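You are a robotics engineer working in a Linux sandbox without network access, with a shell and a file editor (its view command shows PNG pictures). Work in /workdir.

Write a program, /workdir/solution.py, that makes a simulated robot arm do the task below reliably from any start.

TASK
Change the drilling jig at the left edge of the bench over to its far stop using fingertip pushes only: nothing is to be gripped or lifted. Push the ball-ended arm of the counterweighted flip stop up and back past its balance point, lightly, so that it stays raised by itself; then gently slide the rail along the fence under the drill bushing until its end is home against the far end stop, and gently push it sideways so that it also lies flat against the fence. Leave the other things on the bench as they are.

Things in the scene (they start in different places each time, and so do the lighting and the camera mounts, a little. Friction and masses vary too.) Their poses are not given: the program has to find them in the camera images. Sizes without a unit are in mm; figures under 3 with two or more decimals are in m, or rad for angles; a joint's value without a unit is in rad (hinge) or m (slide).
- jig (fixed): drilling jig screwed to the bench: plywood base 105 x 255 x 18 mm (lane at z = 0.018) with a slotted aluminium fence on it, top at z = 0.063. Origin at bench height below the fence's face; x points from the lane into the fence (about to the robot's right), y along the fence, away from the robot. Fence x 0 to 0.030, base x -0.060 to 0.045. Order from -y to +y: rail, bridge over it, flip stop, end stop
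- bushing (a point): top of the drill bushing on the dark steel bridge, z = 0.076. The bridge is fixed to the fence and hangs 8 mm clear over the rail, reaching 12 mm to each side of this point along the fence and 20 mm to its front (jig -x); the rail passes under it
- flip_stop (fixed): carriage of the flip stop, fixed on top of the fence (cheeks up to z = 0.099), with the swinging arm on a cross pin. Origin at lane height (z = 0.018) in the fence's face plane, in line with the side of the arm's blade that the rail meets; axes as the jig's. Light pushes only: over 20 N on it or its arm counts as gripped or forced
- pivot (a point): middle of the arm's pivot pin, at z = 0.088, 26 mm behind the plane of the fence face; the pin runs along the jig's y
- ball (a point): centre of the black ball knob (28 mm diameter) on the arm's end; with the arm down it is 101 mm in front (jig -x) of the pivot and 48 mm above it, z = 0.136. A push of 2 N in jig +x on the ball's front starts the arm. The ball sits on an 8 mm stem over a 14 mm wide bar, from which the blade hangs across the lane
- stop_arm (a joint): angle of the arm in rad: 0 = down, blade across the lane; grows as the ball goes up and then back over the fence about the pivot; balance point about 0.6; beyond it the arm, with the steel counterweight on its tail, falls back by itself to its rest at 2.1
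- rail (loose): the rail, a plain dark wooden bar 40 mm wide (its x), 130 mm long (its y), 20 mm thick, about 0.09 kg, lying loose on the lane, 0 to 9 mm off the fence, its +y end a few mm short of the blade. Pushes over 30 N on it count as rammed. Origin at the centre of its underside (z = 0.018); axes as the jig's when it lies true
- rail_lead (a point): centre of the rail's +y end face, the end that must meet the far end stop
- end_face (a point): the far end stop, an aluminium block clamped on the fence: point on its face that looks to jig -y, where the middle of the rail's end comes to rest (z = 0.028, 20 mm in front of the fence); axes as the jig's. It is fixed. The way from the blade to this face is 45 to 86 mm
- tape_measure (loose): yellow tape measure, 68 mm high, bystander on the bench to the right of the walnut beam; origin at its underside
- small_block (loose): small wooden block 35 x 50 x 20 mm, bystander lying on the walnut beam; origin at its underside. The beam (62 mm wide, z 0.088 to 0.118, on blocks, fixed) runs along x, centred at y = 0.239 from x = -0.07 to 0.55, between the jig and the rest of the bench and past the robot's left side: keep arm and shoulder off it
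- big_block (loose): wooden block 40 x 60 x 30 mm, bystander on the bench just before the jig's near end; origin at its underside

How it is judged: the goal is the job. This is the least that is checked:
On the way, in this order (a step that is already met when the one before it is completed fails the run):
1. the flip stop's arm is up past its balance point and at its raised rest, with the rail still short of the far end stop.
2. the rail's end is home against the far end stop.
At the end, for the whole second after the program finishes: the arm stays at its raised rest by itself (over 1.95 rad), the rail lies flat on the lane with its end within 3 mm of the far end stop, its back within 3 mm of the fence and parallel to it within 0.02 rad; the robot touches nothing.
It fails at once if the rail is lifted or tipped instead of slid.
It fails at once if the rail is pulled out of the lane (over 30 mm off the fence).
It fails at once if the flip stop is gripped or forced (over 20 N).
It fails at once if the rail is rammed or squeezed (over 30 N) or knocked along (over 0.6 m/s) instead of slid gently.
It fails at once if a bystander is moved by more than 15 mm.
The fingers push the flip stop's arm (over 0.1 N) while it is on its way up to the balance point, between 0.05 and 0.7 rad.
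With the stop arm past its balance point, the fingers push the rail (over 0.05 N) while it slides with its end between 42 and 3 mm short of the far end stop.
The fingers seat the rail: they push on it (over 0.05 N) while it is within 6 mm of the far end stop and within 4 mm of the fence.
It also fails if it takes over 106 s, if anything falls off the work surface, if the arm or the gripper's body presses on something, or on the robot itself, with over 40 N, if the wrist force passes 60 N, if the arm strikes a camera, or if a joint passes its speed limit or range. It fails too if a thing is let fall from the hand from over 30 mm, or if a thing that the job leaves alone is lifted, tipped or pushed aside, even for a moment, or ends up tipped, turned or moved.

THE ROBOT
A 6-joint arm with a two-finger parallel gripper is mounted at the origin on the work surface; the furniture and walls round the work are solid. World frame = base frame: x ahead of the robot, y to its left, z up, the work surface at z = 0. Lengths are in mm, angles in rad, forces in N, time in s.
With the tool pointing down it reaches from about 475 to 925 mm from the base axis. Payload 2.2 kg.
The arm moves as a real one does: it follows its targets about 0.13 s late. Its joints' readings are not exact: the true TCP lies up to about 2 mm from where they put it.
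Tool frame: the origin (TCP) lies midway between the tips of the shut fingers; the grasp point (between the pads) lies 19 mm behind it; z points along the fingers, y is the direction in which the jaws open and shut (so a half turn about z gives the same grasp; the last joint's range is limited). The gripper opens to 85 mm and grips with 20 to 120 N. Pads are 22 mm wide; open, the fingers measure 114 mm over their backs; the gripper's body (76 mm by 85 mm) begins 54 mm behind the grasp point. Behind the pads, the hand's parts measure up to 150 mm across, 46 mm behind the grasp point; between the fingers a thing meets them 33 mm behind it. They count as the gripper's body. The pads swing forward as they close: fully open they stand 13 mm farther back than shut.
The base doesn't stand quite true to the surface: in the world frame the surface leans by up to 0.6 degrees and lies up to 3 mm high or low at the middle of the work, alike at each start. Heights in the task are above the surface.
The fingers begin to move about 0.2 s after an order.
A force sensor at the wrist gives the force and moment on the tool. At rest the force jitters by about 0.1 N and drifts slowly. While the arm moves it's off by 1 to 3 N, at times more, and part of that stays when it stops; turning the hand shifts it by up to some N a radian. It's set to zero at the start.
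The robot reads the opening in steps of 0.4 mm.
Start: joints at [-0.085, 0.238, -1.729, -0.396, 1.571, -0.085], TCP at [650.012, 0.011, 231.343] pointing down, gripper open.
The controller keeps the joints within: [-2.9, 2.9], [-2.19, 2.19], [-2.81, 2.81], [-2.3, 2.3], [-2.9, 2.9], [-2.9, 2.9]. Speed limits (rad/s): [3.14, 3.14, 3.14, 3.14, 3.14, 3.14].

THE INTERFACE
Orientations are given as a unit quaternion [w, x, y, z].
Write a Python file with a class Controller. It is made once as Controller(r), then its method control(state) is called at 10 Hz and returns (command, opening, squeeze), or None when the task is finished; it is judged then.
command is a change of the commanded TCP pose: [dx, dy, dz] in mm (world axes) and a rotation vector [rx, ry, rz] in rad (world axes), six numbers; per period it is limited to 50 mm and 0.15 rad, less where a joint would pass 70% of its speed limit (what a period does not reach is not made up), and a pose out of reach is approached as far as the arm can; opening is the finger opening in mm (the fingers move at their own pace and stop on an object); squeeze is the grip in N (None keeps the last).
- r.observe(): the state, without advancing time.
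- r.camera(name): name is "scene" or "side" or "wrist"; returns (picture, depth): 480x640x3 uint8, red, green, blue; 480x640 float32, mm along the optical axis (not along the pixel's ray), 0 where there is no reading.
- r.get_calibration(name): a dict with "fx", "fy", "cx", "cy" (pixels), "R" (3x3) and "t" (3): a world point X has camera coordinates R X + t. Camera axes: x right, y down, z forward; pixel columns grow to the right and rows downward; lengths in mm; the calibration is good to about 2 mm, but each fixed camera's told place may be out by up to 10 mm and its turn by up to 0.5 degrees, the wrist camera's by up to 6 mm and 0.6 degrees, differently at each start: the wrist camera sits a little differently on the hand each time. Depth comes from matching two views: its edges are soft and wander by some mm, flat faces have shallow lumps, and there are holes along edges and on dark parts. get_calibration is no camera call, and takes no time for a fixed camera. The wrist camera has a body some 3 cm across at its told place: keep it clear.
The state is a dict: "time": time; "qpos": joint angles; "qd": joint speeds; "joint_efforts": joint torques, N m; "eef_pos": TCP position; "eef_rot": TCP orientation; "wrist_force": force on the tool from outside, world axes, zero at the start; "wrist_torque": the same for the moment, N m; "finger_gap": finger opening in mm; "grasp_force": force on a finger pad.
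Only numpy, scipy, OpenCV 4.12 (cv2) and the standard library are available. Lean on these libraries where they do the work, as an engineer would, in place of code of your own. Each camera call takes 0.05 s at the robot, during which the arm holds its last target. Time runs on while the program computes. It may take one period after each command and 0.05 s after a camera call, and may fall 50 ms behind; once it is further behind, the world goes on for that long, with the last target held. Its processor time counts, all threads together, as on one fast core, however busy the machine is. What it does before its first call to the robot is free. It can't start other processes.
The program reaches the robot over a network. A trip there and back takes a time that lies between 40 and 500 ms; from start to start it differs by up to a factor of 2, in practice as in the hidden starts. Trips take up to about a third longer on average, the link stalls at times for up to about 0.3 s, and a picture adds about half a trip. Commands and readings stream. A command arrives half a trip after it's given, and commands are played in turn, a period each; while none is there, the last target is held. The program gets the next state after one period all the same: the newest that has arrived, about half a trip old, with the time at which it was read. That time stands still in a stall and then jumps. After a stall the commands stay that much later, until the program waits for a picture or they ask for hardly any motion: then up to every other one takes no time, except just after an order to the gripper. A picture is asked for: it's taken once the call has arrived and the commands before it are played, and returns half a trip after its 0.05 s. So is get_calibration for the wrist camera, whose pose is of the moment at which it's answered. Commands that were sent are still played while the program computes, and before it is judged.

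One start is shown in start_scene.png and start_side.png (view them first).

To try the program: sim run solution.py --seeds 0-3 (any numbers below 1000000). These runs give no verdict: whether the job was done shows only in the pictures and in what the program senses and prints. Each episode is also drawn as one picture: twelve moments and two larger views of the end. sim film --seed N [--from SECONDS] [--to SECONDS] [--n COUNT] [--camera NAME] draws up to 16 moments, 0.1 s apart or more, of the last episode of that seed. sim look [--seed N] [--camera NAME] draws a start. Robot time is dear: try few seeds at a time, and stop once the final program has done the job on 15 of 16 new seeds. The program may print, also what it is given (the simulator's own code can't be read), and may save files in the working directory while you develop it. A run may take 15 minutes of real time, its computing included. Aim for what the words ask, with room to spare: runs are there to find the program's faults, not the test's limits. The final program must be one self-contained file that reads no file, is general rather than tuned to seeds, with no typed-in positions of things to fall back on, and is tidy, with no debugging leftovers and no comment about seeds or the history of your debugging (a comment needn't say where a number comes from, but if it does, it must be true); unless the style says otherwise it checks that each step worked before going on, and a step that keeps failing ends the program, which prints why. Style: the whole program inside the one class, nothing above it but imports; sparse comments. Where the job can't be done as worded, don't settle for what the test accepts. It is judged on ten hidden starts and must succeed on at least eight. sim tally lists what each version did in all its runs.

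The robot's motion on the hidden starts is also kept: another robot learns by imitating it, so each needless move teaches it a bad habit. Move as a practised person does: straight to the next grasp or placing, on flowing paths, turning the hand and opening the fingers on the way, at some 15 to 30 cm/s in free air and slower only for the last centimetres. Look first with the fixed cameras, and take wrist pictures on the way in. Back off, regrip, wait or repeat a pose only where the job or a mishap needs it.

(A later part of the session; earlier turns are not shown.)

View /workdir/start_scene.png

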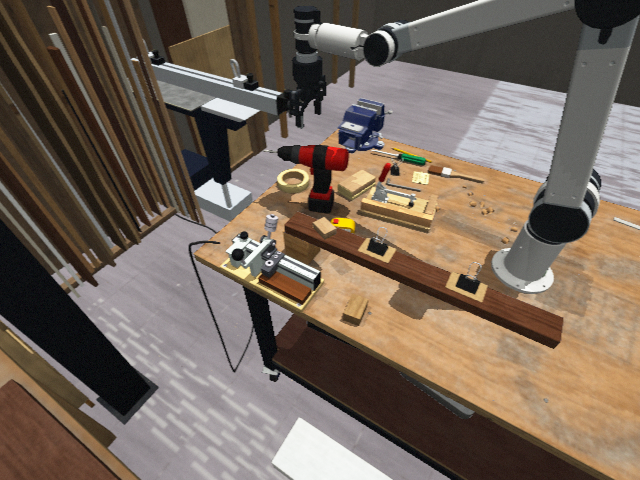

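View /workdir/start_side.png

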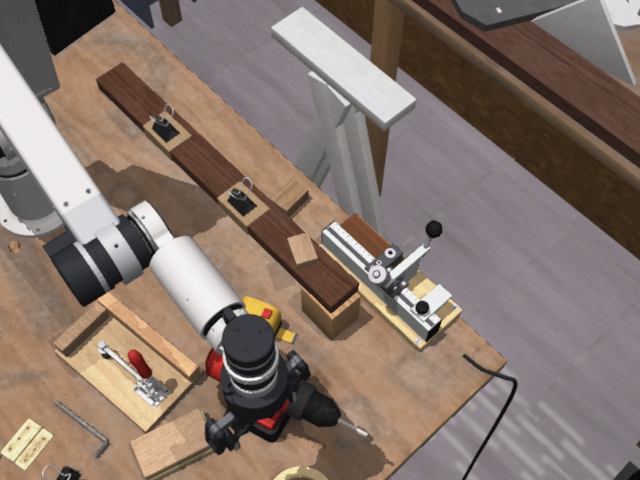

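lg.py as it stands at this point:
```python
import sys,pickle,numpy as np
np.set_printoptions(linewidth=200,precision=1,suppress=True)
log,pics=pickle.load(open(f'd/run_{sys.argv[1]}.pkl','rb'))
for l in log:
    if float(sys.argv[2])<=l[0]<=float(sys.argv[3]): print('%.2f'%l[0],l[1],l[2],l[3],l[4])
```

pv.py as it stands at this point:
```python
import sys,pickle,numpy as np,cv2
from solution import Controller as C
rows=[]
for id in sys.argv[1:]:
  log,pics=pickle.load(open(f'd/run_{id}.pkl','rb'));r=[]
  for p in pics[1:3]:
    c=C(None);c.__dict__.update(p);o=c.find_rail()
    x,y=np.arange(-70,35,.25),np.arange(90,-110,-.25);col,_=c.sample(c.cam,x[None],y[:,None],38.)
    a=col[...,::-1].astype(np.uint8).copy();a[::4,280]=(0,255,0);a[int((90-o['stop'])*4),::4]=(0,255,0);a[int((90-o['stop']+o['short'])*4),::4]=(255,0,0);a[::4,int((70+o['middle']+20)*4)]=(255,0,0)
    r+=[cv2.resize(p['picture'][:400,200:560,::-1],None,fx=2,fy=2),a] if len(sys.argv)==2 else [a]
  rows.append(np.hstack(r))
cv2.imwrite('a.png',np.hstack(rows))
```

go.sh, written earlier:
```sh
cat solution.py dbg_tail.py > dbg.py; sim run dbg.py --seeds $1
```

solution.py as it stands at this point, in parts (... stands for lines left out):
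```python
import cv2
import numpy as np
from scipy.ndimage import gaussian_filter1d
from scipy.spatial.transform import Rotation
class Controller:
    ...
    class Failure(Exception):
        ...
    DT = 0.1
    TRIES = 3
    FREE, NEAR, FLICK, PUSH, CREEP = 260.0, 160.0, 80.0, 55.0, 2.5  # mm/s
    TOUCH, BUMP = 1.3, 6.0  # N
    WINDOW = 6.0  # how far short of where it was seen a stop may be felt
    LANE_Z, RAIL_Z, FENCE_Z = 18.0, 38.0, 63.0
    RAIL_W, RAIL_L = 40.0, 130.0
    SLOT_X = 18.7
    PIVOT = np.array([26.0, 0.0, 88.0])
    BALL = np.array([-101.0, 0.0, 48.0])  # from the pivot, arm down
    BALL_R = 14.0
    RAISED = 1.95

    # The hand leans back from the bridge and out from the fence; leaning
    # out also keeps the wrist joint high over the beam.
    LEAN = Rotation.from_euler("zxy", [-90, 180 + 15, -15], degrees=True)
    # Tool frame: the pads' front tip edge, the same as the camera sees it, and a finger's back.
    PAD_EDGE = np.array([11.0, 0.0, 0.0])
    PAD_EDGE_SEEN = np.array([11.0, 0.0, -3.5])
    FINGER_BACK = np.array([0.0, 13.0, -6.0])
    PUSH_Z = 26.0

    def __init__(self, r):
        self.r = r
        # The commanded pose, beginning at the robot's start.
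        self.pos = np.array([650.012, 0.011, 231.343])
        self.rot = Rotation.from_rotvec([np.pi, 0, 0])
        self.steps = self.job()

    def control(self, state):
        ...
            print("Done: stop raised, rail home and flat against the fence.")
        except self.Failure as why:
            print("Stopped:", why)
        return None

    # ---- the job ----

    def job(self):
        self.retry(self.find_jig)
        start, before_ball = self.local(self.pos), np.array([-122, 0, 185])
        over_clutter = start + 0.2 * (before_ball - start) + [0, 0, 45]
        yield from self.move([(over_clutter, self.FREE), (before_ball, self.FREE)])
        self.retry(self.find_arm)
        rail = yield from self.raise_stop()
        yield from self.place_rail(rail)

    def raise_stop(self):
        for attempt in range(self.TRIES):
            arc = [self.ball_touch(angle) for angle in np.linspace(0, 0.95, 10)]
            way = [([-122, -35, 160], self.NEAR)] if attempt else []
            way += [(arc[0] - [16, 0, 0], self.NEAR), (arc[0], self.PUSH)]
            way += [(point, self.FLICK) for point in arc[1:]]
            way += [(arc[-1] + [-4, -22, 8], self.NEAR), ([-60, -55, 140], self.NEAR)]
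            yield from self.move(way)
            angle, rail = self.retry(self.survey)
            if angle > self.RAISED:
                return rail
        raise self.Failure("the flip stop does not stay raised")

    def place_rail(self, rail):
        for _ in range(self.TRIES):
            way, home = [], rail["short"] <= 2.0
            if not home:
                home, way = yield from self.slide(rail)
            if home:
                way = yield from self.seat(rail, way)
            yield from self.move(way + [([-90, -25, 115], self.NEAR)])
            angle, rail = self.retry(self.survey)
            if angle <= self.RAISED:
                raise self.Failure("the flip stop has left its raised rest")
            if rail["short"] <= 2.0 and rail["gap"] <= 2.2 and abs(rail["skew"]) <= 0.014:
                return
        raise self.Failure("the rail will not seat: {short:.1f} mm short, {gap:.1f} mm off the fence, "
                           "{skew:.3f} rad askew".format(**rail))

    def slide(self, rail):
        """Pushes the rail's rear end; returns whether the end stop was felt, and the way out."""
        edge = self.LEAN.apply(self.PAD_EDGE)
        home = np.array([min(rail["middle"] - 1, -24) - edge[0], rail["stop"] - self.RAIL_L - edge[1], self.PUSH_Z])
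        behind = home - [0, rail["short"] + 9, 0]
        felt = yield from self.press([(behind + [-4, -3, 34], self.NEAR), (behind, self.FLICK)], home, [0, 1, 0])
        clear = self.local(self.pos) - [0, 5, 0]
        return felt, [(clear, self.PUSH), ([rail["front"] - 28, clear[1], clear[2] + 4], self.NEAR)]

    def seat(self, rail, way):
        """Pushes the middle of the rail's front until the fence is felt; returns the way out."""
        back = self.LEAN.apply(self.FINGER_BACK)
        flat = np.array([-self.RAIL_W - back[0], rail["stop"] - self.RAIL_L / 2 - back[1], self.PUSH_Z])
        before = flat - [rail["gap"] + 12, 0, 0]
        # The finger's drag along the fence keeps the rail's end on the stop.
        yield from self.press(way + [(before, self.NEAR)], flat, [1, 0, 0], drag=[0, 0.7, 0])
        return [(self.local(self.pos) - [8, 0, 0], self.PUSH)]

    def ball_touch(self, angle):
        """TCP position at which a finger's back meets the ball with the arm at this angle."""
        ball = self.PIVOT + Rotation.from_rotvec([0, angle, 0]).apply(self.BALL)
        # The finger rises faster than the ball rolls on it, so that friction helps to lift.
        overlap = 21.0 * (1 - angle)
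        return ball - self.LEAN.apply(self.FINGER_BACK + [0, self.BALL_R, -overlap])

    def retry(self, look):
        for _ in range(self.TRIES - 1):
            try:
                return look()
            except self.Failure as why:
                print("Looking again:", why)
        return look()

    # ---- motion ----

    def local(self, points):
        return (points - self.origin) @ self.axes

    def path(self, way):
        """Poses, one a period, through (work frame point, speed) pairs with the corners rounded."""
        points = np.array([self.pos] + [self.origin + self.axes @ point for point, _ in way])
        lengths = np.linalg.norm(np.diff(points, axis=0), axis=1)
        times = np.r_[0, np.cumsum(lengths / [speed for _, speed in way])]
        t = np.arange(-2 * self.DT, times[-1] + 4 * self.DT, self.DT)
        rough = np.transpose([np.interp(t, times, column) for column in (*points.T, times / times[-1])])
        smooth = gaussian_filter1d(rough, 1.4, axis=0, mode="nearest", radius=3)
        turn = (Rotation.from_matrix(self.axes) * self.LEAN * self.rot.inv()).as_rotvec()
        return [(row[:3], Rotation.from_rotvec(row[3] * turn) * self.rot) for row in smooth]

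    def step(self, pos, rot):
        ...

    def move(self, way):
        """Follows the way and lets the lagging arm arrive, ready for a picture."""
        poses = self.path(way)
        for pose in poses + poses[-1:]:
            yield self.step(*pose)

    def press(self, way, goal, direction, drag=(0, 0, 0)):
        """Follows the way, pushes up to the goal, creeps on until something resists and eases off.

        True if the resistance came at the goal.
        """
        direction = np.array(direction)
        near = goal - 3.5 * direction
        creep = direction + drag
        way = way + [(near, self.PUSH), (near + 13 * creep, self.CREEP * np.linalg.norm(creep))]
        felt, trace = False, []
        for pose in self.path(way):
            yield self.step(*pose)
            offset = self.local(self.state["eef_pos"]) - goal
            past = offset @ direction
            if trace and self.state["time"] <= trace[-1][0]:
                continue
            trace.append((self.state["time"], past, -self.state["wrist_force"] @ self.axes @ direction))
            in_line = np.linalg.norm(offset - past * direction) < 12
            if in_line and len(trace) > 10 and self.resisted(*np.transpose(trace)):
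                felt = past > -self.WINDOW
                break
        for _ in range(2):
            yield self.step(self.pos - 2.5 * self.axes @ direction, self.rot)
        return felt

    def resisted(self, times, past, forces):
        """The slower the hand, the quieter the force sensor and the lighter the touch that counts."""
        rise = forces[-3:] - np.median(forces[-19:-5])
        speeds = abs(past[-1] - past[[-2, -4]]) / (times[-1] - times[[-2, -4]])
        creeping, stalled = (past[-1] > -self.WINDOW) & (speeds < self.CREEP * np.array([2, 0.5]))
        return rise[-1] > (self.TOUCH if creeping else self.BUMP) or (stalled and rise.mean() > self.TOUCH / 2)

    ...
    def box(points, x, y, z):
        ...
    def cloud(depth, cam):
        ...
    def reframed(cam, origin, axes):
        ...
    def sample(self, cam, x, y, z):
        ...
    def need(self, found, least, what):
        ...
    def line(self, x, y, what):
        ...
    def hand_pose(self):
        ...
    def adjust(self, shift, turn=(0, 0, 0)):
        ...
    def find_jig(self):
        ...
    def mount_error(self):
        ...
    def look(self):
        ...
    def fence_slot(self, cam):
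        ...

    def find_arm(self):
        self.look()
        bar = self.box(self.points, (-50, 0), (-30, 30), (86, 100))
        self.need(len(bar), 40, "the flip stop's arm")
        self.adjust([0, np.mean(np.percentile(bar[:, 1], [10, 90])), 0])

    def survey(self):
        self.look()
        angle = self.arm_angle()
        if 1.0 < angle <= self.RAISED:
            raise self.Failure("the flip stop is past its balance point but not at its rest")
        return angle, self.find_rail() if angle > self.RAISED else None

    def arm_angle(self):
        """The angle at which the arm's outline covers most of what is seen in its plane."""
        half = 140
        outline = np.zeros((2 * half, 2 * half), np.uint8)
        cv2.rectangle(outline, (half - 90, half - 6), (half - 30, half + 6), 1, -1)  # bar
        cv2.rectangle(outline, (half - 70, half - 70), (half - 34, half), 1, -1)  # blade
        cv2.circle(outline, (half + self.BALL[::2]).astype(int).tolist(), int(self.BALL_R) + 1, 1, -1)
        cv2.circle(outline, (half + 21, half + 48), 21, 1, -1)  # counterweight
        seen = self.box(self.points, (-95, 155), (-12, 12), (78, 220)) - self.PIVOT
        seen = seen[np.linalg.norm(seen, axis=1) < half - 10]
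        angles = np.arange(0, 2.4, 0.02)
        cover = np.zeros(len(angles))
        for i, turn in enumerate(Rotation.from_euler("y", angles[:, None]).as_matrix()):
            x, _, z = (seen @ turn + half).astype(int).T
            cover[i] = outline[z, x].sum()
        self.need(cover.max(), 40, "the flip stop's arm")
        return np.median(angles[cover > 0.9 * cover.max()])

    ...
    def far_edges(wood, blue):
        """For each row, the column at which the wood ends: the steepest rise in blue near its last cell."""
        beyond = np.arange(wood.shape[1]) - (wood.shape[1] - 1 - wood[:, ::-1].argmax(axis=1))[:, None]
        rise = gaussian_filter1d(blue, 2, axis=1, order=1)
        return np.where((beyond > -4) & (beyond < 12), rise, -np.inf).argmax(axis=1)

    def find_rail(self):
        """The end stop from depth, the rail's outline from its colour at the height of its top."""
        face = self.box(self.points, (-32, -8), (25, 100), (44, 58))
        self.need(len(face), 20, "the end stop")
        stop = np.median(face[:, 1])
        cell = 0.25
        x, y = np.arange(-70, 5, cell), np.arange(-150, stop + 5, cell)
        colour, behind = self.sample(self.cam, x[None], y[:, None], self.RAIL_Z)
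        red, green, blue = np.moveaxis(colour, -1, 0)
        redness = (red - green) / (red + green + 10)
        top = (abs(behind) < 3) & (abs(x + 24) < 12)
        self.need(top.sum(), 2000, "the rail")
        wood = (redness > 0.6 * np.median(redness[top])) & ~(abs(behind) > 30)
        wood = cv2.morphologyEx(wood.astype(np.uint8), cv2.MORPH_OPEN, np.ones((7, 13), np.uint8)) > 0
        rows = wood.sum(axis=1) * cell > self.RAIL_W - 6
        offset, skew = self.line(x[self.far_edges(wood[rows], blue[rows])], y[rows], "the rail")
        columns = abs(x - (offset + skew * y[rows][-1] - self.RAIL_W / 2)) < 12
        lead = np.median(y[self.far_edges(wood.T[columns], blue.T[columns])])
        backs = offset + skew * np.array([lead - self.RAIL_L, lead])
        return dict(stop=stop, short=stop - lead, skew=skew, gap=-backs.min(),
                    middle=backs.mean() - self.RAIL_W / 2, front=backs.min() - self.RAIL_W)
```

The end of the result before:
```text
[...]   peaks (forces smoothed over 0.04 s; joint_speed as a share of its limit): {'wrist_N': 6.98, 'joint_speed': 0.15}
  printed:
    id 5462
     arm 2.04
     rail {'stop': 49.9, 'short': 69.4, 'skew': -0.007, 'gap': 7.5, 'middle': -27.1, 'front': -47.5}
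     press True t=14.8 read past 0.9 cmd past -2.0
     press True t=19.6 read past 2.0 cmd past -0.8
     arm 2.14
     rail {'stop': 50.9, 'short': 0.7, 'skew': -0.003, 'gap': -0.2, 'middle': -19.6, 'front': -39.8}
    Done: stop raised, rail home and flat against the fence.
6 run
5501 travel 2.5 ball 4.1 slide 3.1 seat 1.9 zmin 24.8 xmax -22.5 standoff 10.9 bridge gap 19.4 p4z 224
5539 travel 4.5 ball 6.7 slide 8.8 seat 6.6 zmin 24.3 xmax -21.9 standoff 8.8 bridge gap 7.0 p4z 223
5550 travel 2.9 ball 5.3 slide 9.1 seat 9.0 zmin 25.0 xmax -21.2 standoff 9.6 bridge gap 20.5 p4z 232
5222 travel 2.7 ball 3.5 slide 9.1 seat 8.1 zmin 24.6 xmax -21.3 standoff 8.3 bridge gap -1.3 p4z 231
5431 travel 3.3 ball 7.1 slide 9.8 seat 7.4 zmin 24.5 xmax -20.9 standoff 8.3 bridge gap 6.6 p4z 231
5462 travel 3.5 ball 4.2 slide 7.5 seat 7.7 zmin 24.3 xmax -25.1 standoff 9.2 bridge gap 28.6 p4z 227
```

```bash
cd /workdir; python3 lg.py 5222 13.3 15.8;echo; python3 lg.py 5222 17.8 20.5; echo; python3 lg.py 5501 13.8 16.3; python3 pv.py 5222
```

View /workdir/a.png

```text
13.37 [-23.8 -77.4  26. ] [-23.8 -79.2  26. ] [-0.1 -0.8  0.7] press1
13.51 [-23.8 -77.1  26. ] [-23.8 -78.9  26. ] [ 0.1 -0.4  0.9] press1
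13.62 [-23.8 -76.9  26. ] [-23.8 -78.6  26. ] [ 0.  -0.6  0.6] press1
13.69 [-23.8 -76.6  26. ] [-23.8 -78.4  26. ] [ 0.  -0.5  1. ] press1
13.78 [-23.8 -76.4  26. ] [-23.8 -78.2  26. ] [ 0.1 -0.3  0.9] press1
13.92 [-23.8 -76.1  26. ] [-23.8 -77.8  26. ] [-0.3 -0.5  0.4] press1
14.01 [-23.8 -75.9  26. ] [-23.8 -77.6  26. ] [-0.  -0.4  0.9] press1
14.09 [-23.8 -75.6  26. ] [-23.8 -77.4  26. ] [-0.1 -0.5  0.8] press1
14.18 [-23.8 -75.4  26. ] [-23.8 -77.2  26. ] [ 0.2 -0.3  0.6] press1
14.28 [-23.8 -75.1  26. ] [-23.8 -77.1  26. ] [ 0.6 -1.6  1.5] press1
14.39 [-23.8 -74.9  26. ] [-24.  -77.1  25.9] [ 0.5 -1.7  1.9] press1
14.51 [-23.8 -77.4  26. ] [-24.5 -77.2  26. ] [ 0.9 -1.4  1.2] press1
14.60 [-23.8 -79.9  26. ] [-24.8 -77.2  25.9] [ 0.8 -1.4  1.5] press1
14.72 [-23.8 -80.   26. ] [-25.2 -77.2  25.9] [ 0.4 -1.6  1.5] press0
14.81 [-24.4 -80.5  26.1] [-25.5 -77.3  26. ] [ 0.2 -1.5  1.3] press0
14.89 [-26.9 -81.6  26.3] [-25.5 -77.1  25.9] [-0.  -4.2  2.9] press0
15.02 [-32.9 -83.   26.8] [-25.4 -77.   25.9] [ 0.1 -7.8  4.5] press0
15.12 [-42.8 -83.5  27.6] [-25.4 -77.   25.9] [-0.1 -7.8  4.7] press0
15.20 [-54.2 -81.6  28.4] [-25.4 -77.   25.9] [ 0.2 -6.4  3.9] press0
15.28 [-63.3 -75.6  28.9] [-24.8 -77.4  25.4] [ 0.2 -0.   0.2] press0
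15.37 [-68.  -65.   28.9] [-23.2 -77.9  24.7] [0.1 0.3 0.2] press0
15.52 [-69.1 -51.   28.4] [-21.3 -77.1  25. ] [ 1.5 -0.7 -0.4] press0
15.61 [-68.5 -35.8  27.7] [-23.9 -79.9  24.9] [-0.1  0.5 -0.8] press0
15.69 [-67.1 -21.6  27. ] [-29.2 -81.9  26.3] [ 0.4 -0.3 -0.2] press0

17.91 [-49.9   3.2  26. ] [-51.7   1.9  26. ] [-0.4 -0.3  0.4] press0
18.02 [-49.7   3.4  26. ] [-51.5   2.1  26. ] [-0.6 -0.4  0.4] press0
18.12 [-49.4   3.6  26. ] [-51.3   2.3  26. ] [-0.4 -0.2  0.5] press0
18.20 [-49.2   3.7  26. ] [-51.    2.4  26. ] [-0.5 -0.5  0.5] press0
18.29 [-48.9   3.9  26. ] [-50.9   2.5  26. ] [-0.6 -0.7  0.7] press0
18.39 [-48.7   4.1  26. ] [-50.9   2.5  26. ] [-0.5 -0.2  0.5] press0
18.51 [-48.4   4.3  26. ] [-50.9   2.4  26. ] [-0.4 -0.2  0.3] press0
18.57 [-48.2   4.4  26. ] [-50.9   2.4  26. ] [-0.5 -0.2  0.4] press0
18.65 [-47.9   4.6  26. ] [-50.9   2.5  26. ] [-0.6 -0.4  0.4] press0
18.80 [-47.7   4.8  26. ] [-50.9   2.4  26. ] [-0.8 -0.5  0.4] press0
18.88 [-47.4   5.   26. ] [-50.9   2.4  26. ] [-0.6 -0.   0.3] press0
18.97 [-47.2   5.1  26. ] [-50.9   2.4  26. ] [-1.1 -0.1  0.4] press0
19.12 [-49.7   5.1  26. ] [-50.7   2.6  26. ] [-3.3 -2.5  0.8] press0
19.20 [-52.2   5.1  26. ] [-50.6   2.6  26. ] [-4.4 -3.1  0.7] press0
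19.31 [-52.3   5.1  26. ] [-50.5   2.7  26. ] [-5.1 -4.1  0.9] go
19.41 [-53.    5.1  26.2] [-50.5   2.7  26. ] [-5.7 -4.2  1.1] go
19.51 [-54.9   4.7  27.5] [-50.5   2.7  26. ] [-5.7 -4.5  0.8] go
19.61 [-58.3   3.4  31.1] [-50.5   2.7  26. ] [-6.2 -4.7  1.1] go
19.70 [-62.7   0.9  38.6] [-50.5   2.7  26. ] [-6.4 -4.8  0.9] go
19.80 [-67.6  -2.8  49.6] [-50.5   2.7  26.1] [-5.7 -4.7  0.4] go
19.92 [-72.5  -7.4  63. ] [-50.7   4.1  27.1] [-1.6 -1.6  0.4] go
19.99 [-77.3 -12.1  77. ] [-50.9   5.2  27.7] [-0.1 -0.3  1.4] go
20.10 [-81.8 -16.7  90.5] [-50.8   6.3  27.5] [-0.6 -0.7  0.4] go
20.20 [-85.6 -20.5 101.8] [-50.9   7.3  27.9] [ 0.  -0.5  0.2] go
20.28 [-88.2 -23.1 109.5] [-51.4   7.6  28.4] [0.2 1.1 0.5] go
20.41 [-89.5 -24.5 113.4] [-58.    2.6  34. ] [ 0.2  0.9 -0.3] go
20.48 [-89.9 -24.9 114.7] [-62.4   0.   41.1] [-0.  -0.3 -0.6] go

13.88 [-66.6 -26.   26.5] [-62.9 -95.   29.9] [ 0.8 -0.2 -0.5] press0
13.97 [-63.4 -18.7  26.2] [-70.6 -88.6  29.9] [-0.9 -0.8 -0.5] press0
14.08 [-59.8 -15.4  26.1] [-74.8 -76.2  29.6] [-1.2 -1.  -0.7] press0
14.19 [-56.8 -14.3  26. ] [-75.3 -60.6  29. ] [-0.6  0.2  0.4] press0
14.25 [-55. -14.  26.] [-74.8 -52.   28.6] [-0.4 -0.8 -0.2] press0
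14.39 [-54.1 -13.8  26. ] [-70.7 -32.7  27.5] [-0.6  0.2 -0.6] press0
14.48 [-53.8 -13.6  26. ] [-64.8 -22.5  26.8] [-1.3 -0.3 -0.3] press0
14.56 [-53.5 -13.5  26. ] [-59.6 -17.   26.1] [ 1.  1. -1.] press0
14.65 [-53.3 -13.3  26. ] [-57.6 -15.1  25.6] [ 0.7  0.4 -0.2] press0
14.79 [-53.  -13.1  26. ] [-56.1 -12.6  26.8] [-0.5  0.1 -0. ] press0
14.88 [-52.8 -12.9  26. ] [-55.1 -12.6  26.5] [-0.2 -0.1  0. ] press0
14.98 [-52.5 -12.8  26. ] [-54.3 -13.1  25.8] [-0.3  0.3 -0.1] press0
15.06 [-52.3 -12.6  26. ] [-54.  -13.3  25.5] [-0.2  0.3  0.1] press0
15.19 [-54.8 -12.6  26. ] [-53.8 -13.4  25.4] [-1.   0.1  0.4] press0
15.28 [-57.3 -12.6  26. ] [-53.8 -13.5  25.4] [-1.   0.5  0.6] press0
15.39 [-57.4 -12.6  26. ] [-53.8 -13.6  25.3] [-1.1  0.6  0.7] go
15.47 [-58.1 -12.6  26.2] [-53.8 -13.6  25.3] [-1.3  0.7  1. ] go
15.56 [-60.  -12.8  27.5] [-53.7 -13.7  25.4] [-1.3  0.3  0.5] go
15.66 [-63.2 -13.4  31.4] [-53.7 -13.7  25.5] [-1.1  0.2  0.6] go
15.74 [-67.3 -14.4  39.3] [-53.8 -13.6  25.5] [-0.1  0.3  0.4] go
15.88 [-71.7 -16.1  51. ] [-54.3 -11.8  26.7] [-0.5 -0.2  0.3] go
15.98 [-76.1 -18.   65.1] [-55.3 -11.3  27.3] [ 0.1  0.2 -0.4] go
16.09 [-80.2 -20.1  79.8] [-57.6 -12.   27.7] [ 0.1 -0.   0.1] go
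16.17 [-84.  -22.   93.5] [-59.6 -12.8  27.7] [-0.2 -0.7 -0.3] go
16.29 [-87.  -23.5 104.3] [-64.  -14.7  32.4] [-0.   0.4 -0.5] go
```

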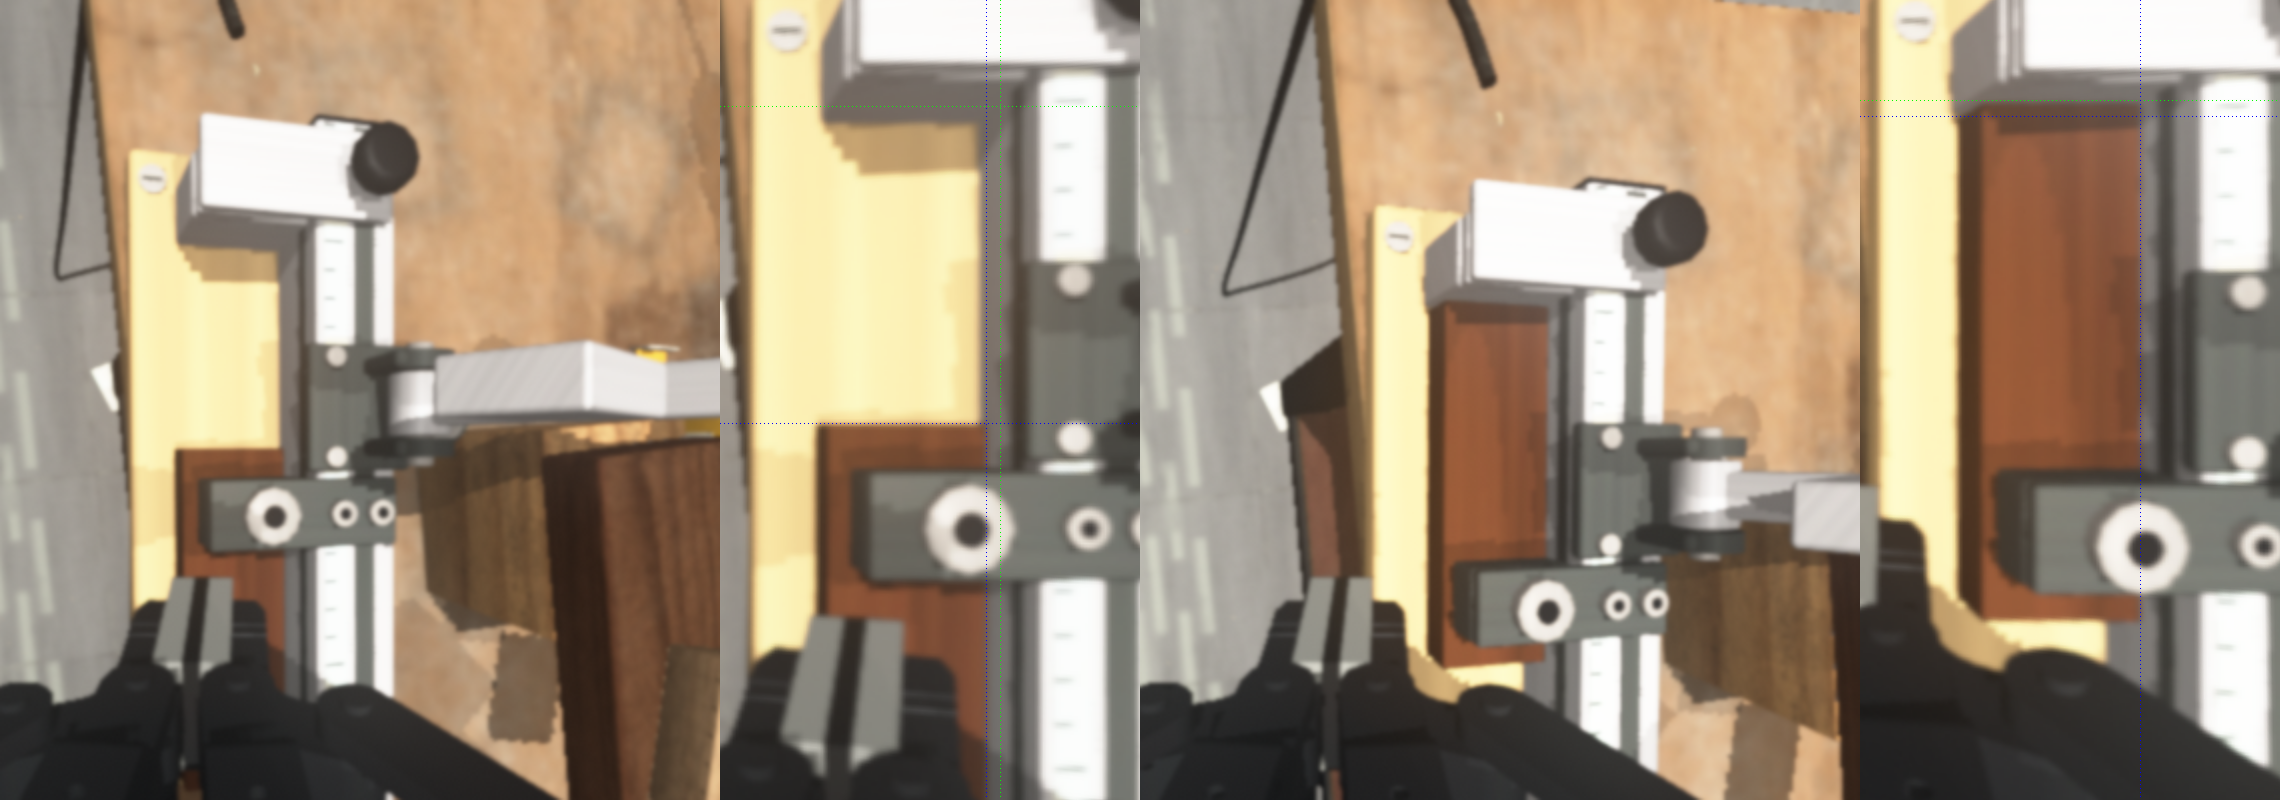

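```bash
cd /workdir; python3 lg.py 5431 5.8 7.8; python3 lg.py 5539 5.8 7.8; cat > v16.py <<'E'
import pickle,numpy as np,glob,cv2
from solution import Controller as C
rows=[[],[],[],[]]
for f in sorted(glob.glob('d/run_*')):
    for k,p in enumerate(pickle.load(open(f,'rb'))[1][1:3]):
        c=C(None);c.__dict__.update(p);x,y=np.arange(-70,5,.5),np.arange(80,-110,-.5);col,b=c.sample(c.cam,x[None],y[:,None],38.)
        r,g,bl=np.moveaxis(col,-1,0);red=(r-g)/(r+g+10);hue=(r-g)/np.maximum(r-bl,12);top=(abs(b)<3)&(abs(x+24)<12)
        w=(red>.3*np.median(red[top]))&(hue>.7*np.median(hue[top]))&~(abs(b)>30)
        a=col[...,::-1].astype(np.uint8).copy();rows[2*k].append(a);m=a//2;m[w]=(0,200,0);rows[2*k+1].append(m)
cv2.imwrite('a.png',np.vstack([np.hstack(r) for r in rows]))
E
python3 v16.py
```

View /workdir/a.png

```text
5.80 [-88.8   6.4 117. ] [-119.    -0.7  146.1] [-0.7  0.3 -1.6] go
5.93 [-85.1   6.  123.7] [-114.5    3.5  131.3] [-1.4 -0.1  0.4] go
6.03 [-81.1   5.7 130.5] [-110.6    5.   119.2] [-0.5  1.  -0.5] go
6.12 [-76.7   5.3 137.2] [-107.4    5.9  111.9] [ 1.1  0.5 -0.7] go
6.24 [-72.    5.  143.6] [-102.1    6.8  106.6] [-0.2 -0.6 -0. ] go
6.34 [-66.9   4.6 149.7] [-97.4   6.2 103.9] [-6.7  1.8 -1.2] go
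6.41 [-61.4   4.3 155.5] [-96.6   5.5 107. ] [-0.9  2.   0.1] go
6.51 [-55.7   3.9 161. ] [-94.5   4.  112.5] [-0.3 -0.5 -0.4] go
6.62 [-49.5   3.6 166.1] [-90.1   3.9 120.9] [-1.  -1.4  2.1] go
6.71 [-43.1   3.2 170.8] [-86.4   4.  127. ] [-3.7 -1.8  1.8] go
6.84 [-36.5   2.6 175.1] [-79.2   4.7 136.1] [-0.9 -0.3  2.1] go
6.91 [-30.3   1.2 179.1] [-75.3   5.  140.3] [-1.6  0.2  1.2] go
7.04 [-25.5  -2.2 182.7] [-67.5   5.2 148.2] [ 0.1 -1.1  0.8] go
7.12 [-23.7  -8.5 184.9] [-63.1   5.1 152.5] [ 0.3  0.2 -0.2] go
7.24 [-25.6 -17.  184.1] [-55.    5.4 159.4] [-0.1 -0.7 -0.2] go
7.33 [-30.9 -26.  178.8] [-49.1   5.9 163.9] [-1.  -0.7 -0.6] go
7.44 [-38.  -34.4 170. ] [-41.2   5.9 169.6] [0.1 0.5 1. ] go
7.54 [-45.6 -41.7 159.9] [-36.3   4.1 174.1] [ 0.4 -0.2  0.2] go
7.63 [-52.1 -47.8 150.9] [-31.    2.5 177.8] [0.9 0.8 0.3] go
7.75 [-56.7 -52.  144.6] [-26.1  -1.6 182.1] [0.3 0.5 0.1] go
5.87 [-77.5   5.4 136. ] [-104.5    6.6  108. ] [ 0.4  0.7 -1.1] go
5.95 [-72.9   5.1 142.5] [-100.5    6.8  105.2] [ 0.8 -1.4 -0. ] go
6.08 [-67.8   4.7 148.7] [-97.3   5.1 107.4] [-1.6  0.8 -0.4] go
6.18 [-62.5   4.3 154.5] [-95.1   3.8 112.9] [-2.9  0.3 -0.2] go
6.28 [-56.7   4.  160. ] [-91.2   4.  120.4] [-6.1 -2.4  1.1] go
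6.38 [-50.7   3.6 165.2] [-87.1   4.1 127.1] [-4.8 -2.8  2. ] go
6.47 [-44.3   3.3 170. ] [-81.2   4.9 134. ] [-2.2 -0.3  0.4] go
6.55 [-37.7   2.8 174.3] [-76.4   5.2 138.6] [-1.5 -0.3  0.5] go
6.68 [-31.3   1.6 178.4] [-68.4   5.3 146.4] [-0.6  0.   0.4] go
6.78 [-26.1  -1.2 182. ] [-62.5   5.2 152.1] [-0.6  0.6 -0.7] go
6.88 [-23.7  -6.9 184.5] [-56.2   5.4 157.9] [-0.2 -0.5  0.1] go
6.95 [-25.  -15.2 184.2] [-51.6   5.6 161.6] [ 0.6  0.3 -0.2] go
7.08 [-29.8 -24.3 179.8] [-42.5   5.7 168.4] [ 0.9  0.4 -0.5] go
7.16 [-36.7 -32.9 171.6] [-39.2   4.4 171.8] [ 0.4 -0.9 -0.1] go
7.26 [-44.3 -40.5 161.6] [-33.7   3.  176. ] [0.  0.7 0. ] go
7.37 [-51.2 -46.9 152.2] [-28.1   0.4 180.2] [ 0.2 -1.  -0.6] go
7.47 [-56.1 -51.5 145.3] [-24.5  -4.6 183.4] [ 0.1 -0.  -1.1] go
7.58 [-58.8 -53.9 141.6] [-23.9 -11.3 184.1] [ 0.1 -0.3  1.2] go
7.67 [-59.8 -54.8 140.3] [-27.3 -20.5 180.6] [-0.1 -0.   0.2] go
7.74 [-60. -55. 140.] [-31.3 -26.5 176.8] [ 0.  -0.4 -1.9] go
```

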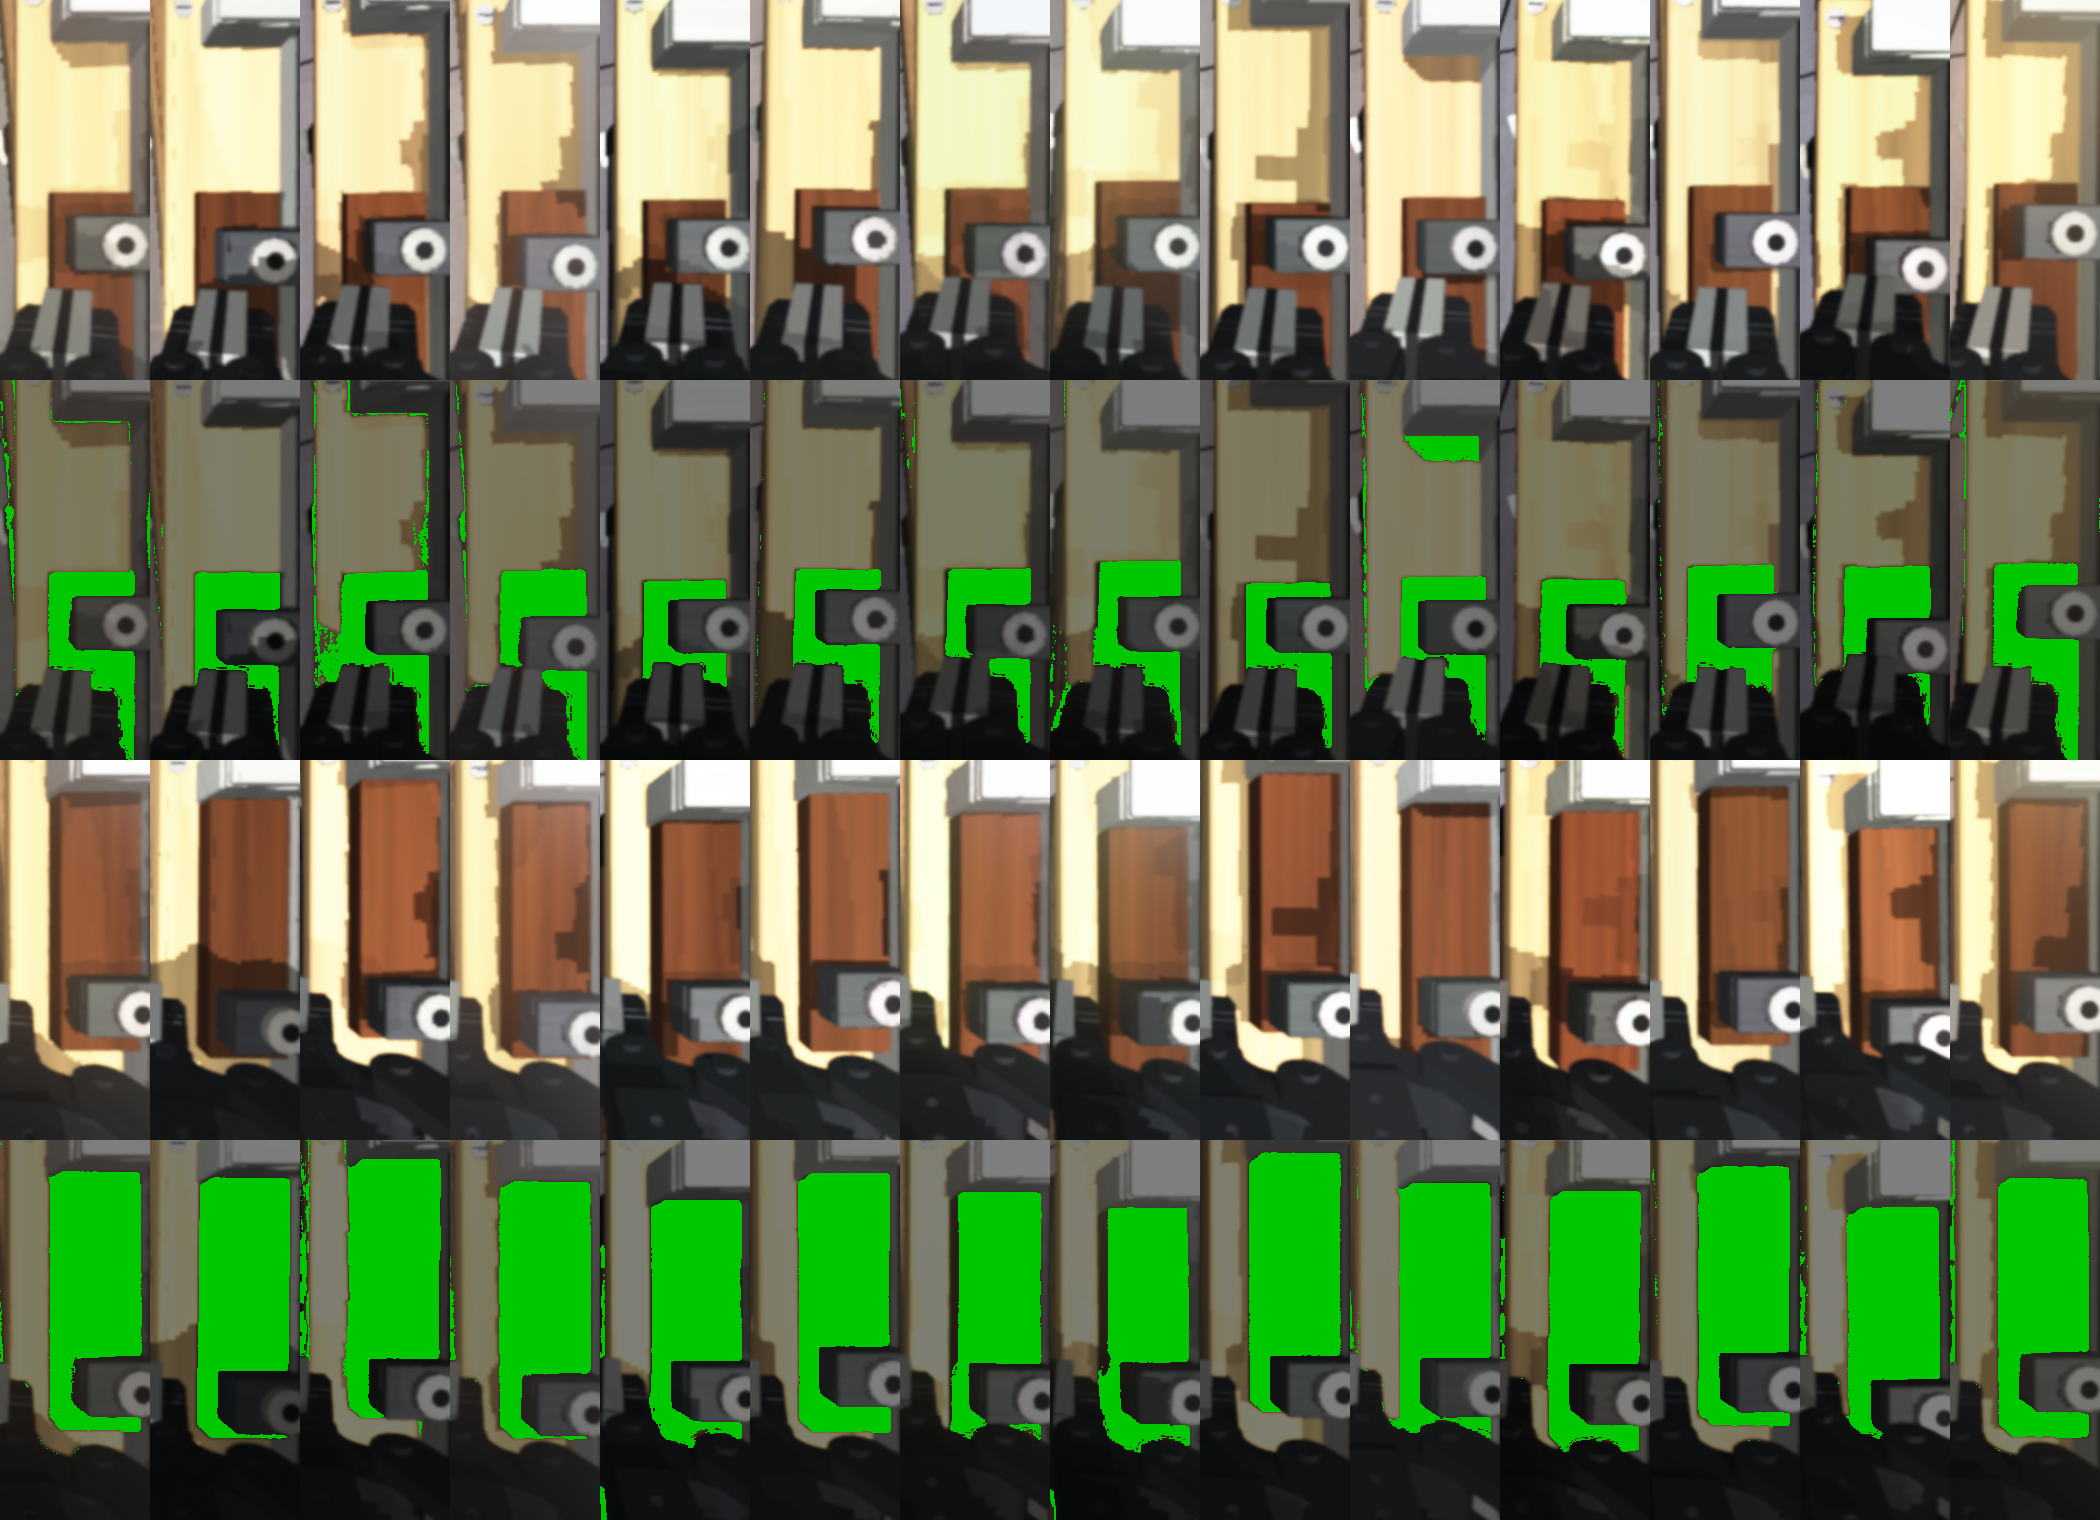

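```bash
cd /workdir; cp solution.py v_back.py; python3 - <<'E'
s=open('solution.py').read()
def cut(a,b,new):
    global s
    i=s.index(a);j=s.index(b,i);s=s[:i]+new+s[j:]
cut("    DT = 0.1","    LANE_Z",'''    DT = 0.1
    TRIES = 3
    FREE, NEAR, PUSH, CREEP = 260.0, 160.0, 55.0, 2.5  # mm/s
    TURN = 1.15  # rad/s
    LIGHT, FIRM, BUMP = 1.3, 2.6, 6.0  # N
    WINDOW = 6.0  # how far short of where it was seen a stop may be felt

''')
cut("    # The hand leans back","    def __init__",'''    # Hand yaws (degrees) at which the pads' sides face along the fence and across it.
    ALONG, ACROSS = 0, 90
    LEAN = 15
    PAD_HALF = 11.0
    PAD_EDGE_SEEN = np.array([PAD_HALF, 0.0, -3.5])  # the pads' tip edge on the camera's side, tool frame
    PUSH_Z = 26.0

''')
cut("    def job(self)","    def retry(",'''    def job(self):
        self.retry(self.find_jig)
        start, over_jig = self.local(self.pos), np.array([-50, 0, 215])
        over_clutter = start + 0.25 * (over_jig - start) + [0, 0, 35]
        yield from self.move([(over_clutter, self.FREE), (over_jig, self.FREE, self.ACROSS)])
        self.retry(self.find_arm)
        rail = yield from self.raise_stop()
        yield from self.place_rail(rail)

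    def raise_stop(self):
        for attempt in range(self.TRIES):
            angles = np.linspace(0, 0.95, 10)
            arc = [(self.ball_touch(angle), 35 + 70 * angle, self.ACROSS) for angle in angles]
            first, last = arc[0][0], arc[-1][0]
            way = [([-115, -25 if attempt else 0, 180], self.NEAR), (first - [13, 0, -2], self.NEAR, self.ACROSS)]
            away = [(last + [-4, -22, 8], self.NEAR), ([-48, -55, 165], self.NEAR, self.ACROSS / 2)]
            yield from self.move(way + arc + away)
            rail = self.retry(self.rail_once_raised)
            if rail:
                return rail
        raise self.Failure("the flip stop does not stay raised")

    def place_rail(self, rail):
        for _ in range(self.TRIES):
            way, home = [], rail["short"] <= 2.0
            if not home:
                home, way = yield from self.slide(rail)
            if home:
                way = yield from self.seat(rail, way)
            yield from self.move(way + [([-58, rail["stop"] - 75, 175], self.NEAR, self.ACROSS)])
            rail = self.retry(self.rail_now)
            if rail["short"] <= 2.0 and rail["gap"] <= 2.0 and abs(rail["skew"]) <= 0.012:
                return
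        raise self.Failure("the rail will not seat: {short:.1f} mm short, {gap:.1f} mm off the fence, "
                           "{skew:.3f} rad askew".format(**rail))

    def slide(self, rail):
        """Pushes the rail's rear end; returns whether the end stop was felt, and the way out."""
        edge = self.hand(self.ALONG).apply([self.PAD_HALF, 0, 0])
        home = np.array([min(rail["middle"] - 1, -24) - edge[0], rail["stop"] - self.RAIL_L - edge[1], self.PUSH_Z])
        behind = home - [0, rail["short"] + 9, 0]
        way = [(behind + [-4, -3, 42], self.NEAR, self.ALONG), (behind, self.NEAR / 2)]
        felt = yield from self.press(way, home, [0, 1, 0], self.LIGHT)
        clear = self.local(self.pos) - [0, 5, 0]
        return felt, [(clear, self.PUSH), ([rail["front"] - 28, clear[1], clear[2] + 5], self.NEAR, self.ALONG)]

    def seat(self, rail, way):
        """Pushes the middle of the rail's front until the fence is felt; returns the way out."""
        edge = self.hand(self.ACROSS).apply([-self.PAD_HALF, 0, 0])
        flat = np.array([-self.RAIL_W - edge[0], rail["stop"] - self.RAIL_L / 2 - 2, self.PUSH_Z])
        way = way + [(flat - [rail["gap"] + 16, 0, 0], self.NEAR, self.ACROSS)]
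        # The pads' drag along the fence keeps the rail's end on the stop.
        yield from self.press(way, flat, [1, 0, 0], self.FIRM, drag=[0, 0.7, 0])
        return [(self.local(self.pos) - [10, 0, 0], self.PUSH)]

    def ball_touch(self, angle):
        """TCP position at which the pads' side meets the ball with the arm at this angle."""
        ball = self.PIVOT + Rotation.from_rotvec([0, angle, 0]).apply(self.BALL)
        # The pads rise faster than the ball rolls on them, so that friction helps to lift.
        overlap = 21.0 * (1 - angle)
        return ball + self.hand(self.ACROSS).apply([self.PAD_HALF + self.BALL_R, 0, overlap])

''')
cut("    def path(self","    def step(",'''    def hand(self, yaw):
        """The hand's orientation in the work frame.

        It leans out from the fence, which also keeps the wrist joint high over the beam,
        and for the slide it leans back from the bridge as well.
        """
        back = self.LEAN * (1 - yaw / self.ACROSS)
        return Rotation.from_euler("zxy", [-90 - yaw, 180 + back, -self.LEAN], degrees=True)

    def path(self, way):
        """Poses, one a period, through (work frame point, speed[, hand yaw]) with the corners rounded."""
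        points = np.array([self.pos] + [self.origin + self.axes @ leg[0] for leg in way])
        spans = np.linalg.norm(np.diff(points, axis=0), axis=1) / [leg[1] for leg in way]
        keys, turns = [0], [np.zeros(3)]
        for i, leg in enumerate(way, 1):
            if len(leg) > 2:
                turn = (Rotation.from_matrix(self.axes) * self.hand(leg[2]) * self.rot.inv()).as_rotvec()
                spans[keys[-1]:i] *= max(1, np.linalg.norm(turn - turns[-1]) / self.TURN / spans[keys[-1]:i].sum())
                keys.append(i)
                turns.append(turn)
        times = np.r_[0, np.cumsum(spans)]
        t = np.arange(-2 * self.DT, times[-1] + 4 * self.DT, self.DT)
        rough = np.c_[np.transpose([np.interp(t, times, column) for column in points.T]),
                      np.transpose([np.interp(t, times[keys], column) for column in np.transpose(turns)])]
        smooth = gaussian_filter1d(rough, 1.4, axis=0, mode="nearest", radius=3)
        return [(row[:3], Rotation.from_rotvec(row[3:]) * self.rot) for row in smooth]

''')
s=s.replace("def press(self, way, goal, direction, drag","def press(self, way, goal, direction, touch, drag")
s=s.replace("self.resisted(*np.transpose(trace))","self.resisted(*np.transpose(trace), touch)").replace("def resisted(self, times, past, forces)","def resisted(self, times, past, forces, touch)")
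s=s.replace("self.TOUCH","touch")
cut("    def survey(self)","    def arm_angle",'''    def rail_once_raised(self):
        """The rail's place, or None if the flip stop has dropped back."""
        self.look()
        angle = self.arm_angle()
        if 1.0 < angle <= self.RAISED:
            raise self.Failure("the flip stop is past its balance point but not at its rest")
        return self.find_rail() if angle > self.RAISED else None

    def rail_now(self):
        self.look()
        return self.find_rail()

''')
cut("        wood = (redness","        columns = ",'''        wood = (redness > 0.35 * np.median(redness[top])) & ~(abs(behind) > 10)
        wood = cv2.morphologyEx(wood.astype(np.uint8), cv2.MORPH_OPEN, np.ones((7, 13), np.uint8)) > 0
        whole = wood.sum(axis=1) * cell > self.RAIL_W - 10
        self.need(whole.sum(), 12, "the rail")
        back = x[self.far_edges(wood, blue)]
        rows = wood.any(axis=1) & (abs(back - np.median(back[whole])) < 4)
        offset, skew = self.line(back[rows], y[rows], "the rail")
''')
s=s.replace("y[rows][-1]","y[whole][-1]").replace("(beyond > -4) & (beyond < 12)","(beyond > -8) & (beyond < 12)")
open('solution.py','w').write(s)
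E
python3 - <<'E'
from solution import Controller as C
import pickle,glob
c=C(None)
for y in (0,45,90): print(c.hand(y).as_matrix().round(2))
for a in (0,.3,.6,.95): print(c.ball_touch(a).round(1))
for f in sorted(glob.glob('d/run_*')):
  o=f[6:10]
  for p in pickle.load(open(f,'rb'))[1][1:3]:
    c=C(None);c.__dict__.update(p);o+=' | '+' '.join('%s %.*f'%(k,3 if k=='skew' else 1,v) for k,v in c.find_rail().items() if k in('short','skew','gap'))
  print(o)
E
mkdir -p d/old; mv d/run_* d/old; sh go.sh 100,103 | grep -v drawn
```

```text
[[-0.07  0.97  0.25]
 [ 0.97 -0.    0.26]
 [ 0.25  0.26 -0.93]]
[[-0.71  0.66  0.26]
 [ 0.7   0.7   0.13]
 [-0.09  0.27 -0.96]]
[[-0.97  0.    0.26]
 [ 0.    1.   -0.  ]
 [-0.26 -0.   -0.97]]
[-93.7   0.  109.2]
[-76.6   0.  143. ]
[-52.2   0.  170.1]
[-17.6   0.  190.6]
5222 | short 79.2 skew -0.001 gap 3.5 | short 0.4 skew 0.000 gap -0.0
5304 | short 76.5 skew 0.033 gap 8.3 | short 0.4 skew 0.007 gap 1.1
5398 | short 84.0 skew 0.004 gap 7.5 | short 0.5 skew 0.006 gap 0.9
5431 | short 73.2 skew 0.003 gap 2.6 | short 0.4 skew 0.000 gap -0.2
5462 | short 69.4 skew 0.000 gap 7.5 | short 0.7 skew -0.001 gap -0.2
5467 | short 75.5 skew 0.005 gap 6.3 | short 0.2 skew -0.004 gap 0.8
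5487 | short 66.8 skew 0.005 gap 6.1 | short -0.5 skew 0.004 gap 0.5
5501 | short 59.2 skew 0.001 gap 5.1 | short 0.7 skew -0.008 gap 1.5
5539 | short 93.0 skew -0.011 gap 5.3 | short 0.3 skew -0.002 gap 0.3
5550 | short 75.4 skew -0.006 gap 2.5 | short 0.4 skew 0.000 gap 0.0
5563 | short 72.2 skew 0.007 gap 8.5 | short 0.7 skew 0.005 gap 0.8
5657 | short 77.7 skew 0.013 gap 10.6 | short 0.2 skew 0.000 gap 0.8
5718 | short 58.8 skew 0.009 gap 6.4 | short 0.4 skew -0.010 gap 1.0
5727 | short 74.5 skew 0.003 gap 6.7 | short 0.0 skew 0.000 gap 0.8
seed 100: ran (24.32 s, 0.34 s of it while the program computed)
  peaks (forces smoothed over 0.04 s; joint_speed as a share of its limit): {'wrist_N': 7.66, 'joint_speed': 0.39}
  printed:
    id 5222
    look t=4.1 [574.3 340.1  -3.3] off [ 1.3 -2.   0.1] v 0.025
    look t=9.5 [576.1 341.2  -4. ] off [ 0.5 -0.7  0.1] v 0.0
     arm 2.04
     rail {'stop': 63.8, 'short': 79.5, 'skew': 0.001, 'gap': 3.8, 'middle': -23.7, 'front': -43.8}
     press True t=14.7 read past -1.2 cmd past -4.3
     press True t=20.0 read past 0.0 cmd past -1.7
    look t=22.8 [576.4 343.6  -2.2] off [-0.  -0.  -0.1] v -0.002
     rail {'stop': 62.3, 'short': 0.3, 'skew': 0.0, 'gap': -0.0, 'middle': -20.0, 'front': -40.0}
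    Done: stop raised, rail home and flat against the fence.
seed 103: ran (22.63 s, 0.38 s of it while the program computed)
  peaks (forces smoothed over 0.04 s; joint_speed as a share of its limit): {'wrist_N': 7.8, 'joint_speed': 0.38}
  printed:
    id 5501
    look t=3.8 [534.3 340.3  -2.5] off [ 2.1 -2.9  0.1] v 0.016
    look t=9.0 [541.4 340.1  -3.6] off [ 1.  -1.3  0.2] v 0.017
     arm 2.05
     rail {'stop': 47.8, 'short': 58.8, 'skew': 0.002, 'gap': 5.5, 'middle': -25.4, 'front': -45.5}
     press True t=13.8 read past -0.8 cmd past -4.3
     press True t=18.7 read past -0.7 cmd past -2.8
    look t=21.2 [541.2 343.3  -2.4] off [-0.1 -0.1 -0.2] v -0.0
     rail {'stop': 47.3, 'short': 1.1, 'skew': 0.003, 'gap': 0.0, 'middle': -19.9, 'front': -40.0}
    Done: stop raised, rail home and flat against the fence.
2 run
```

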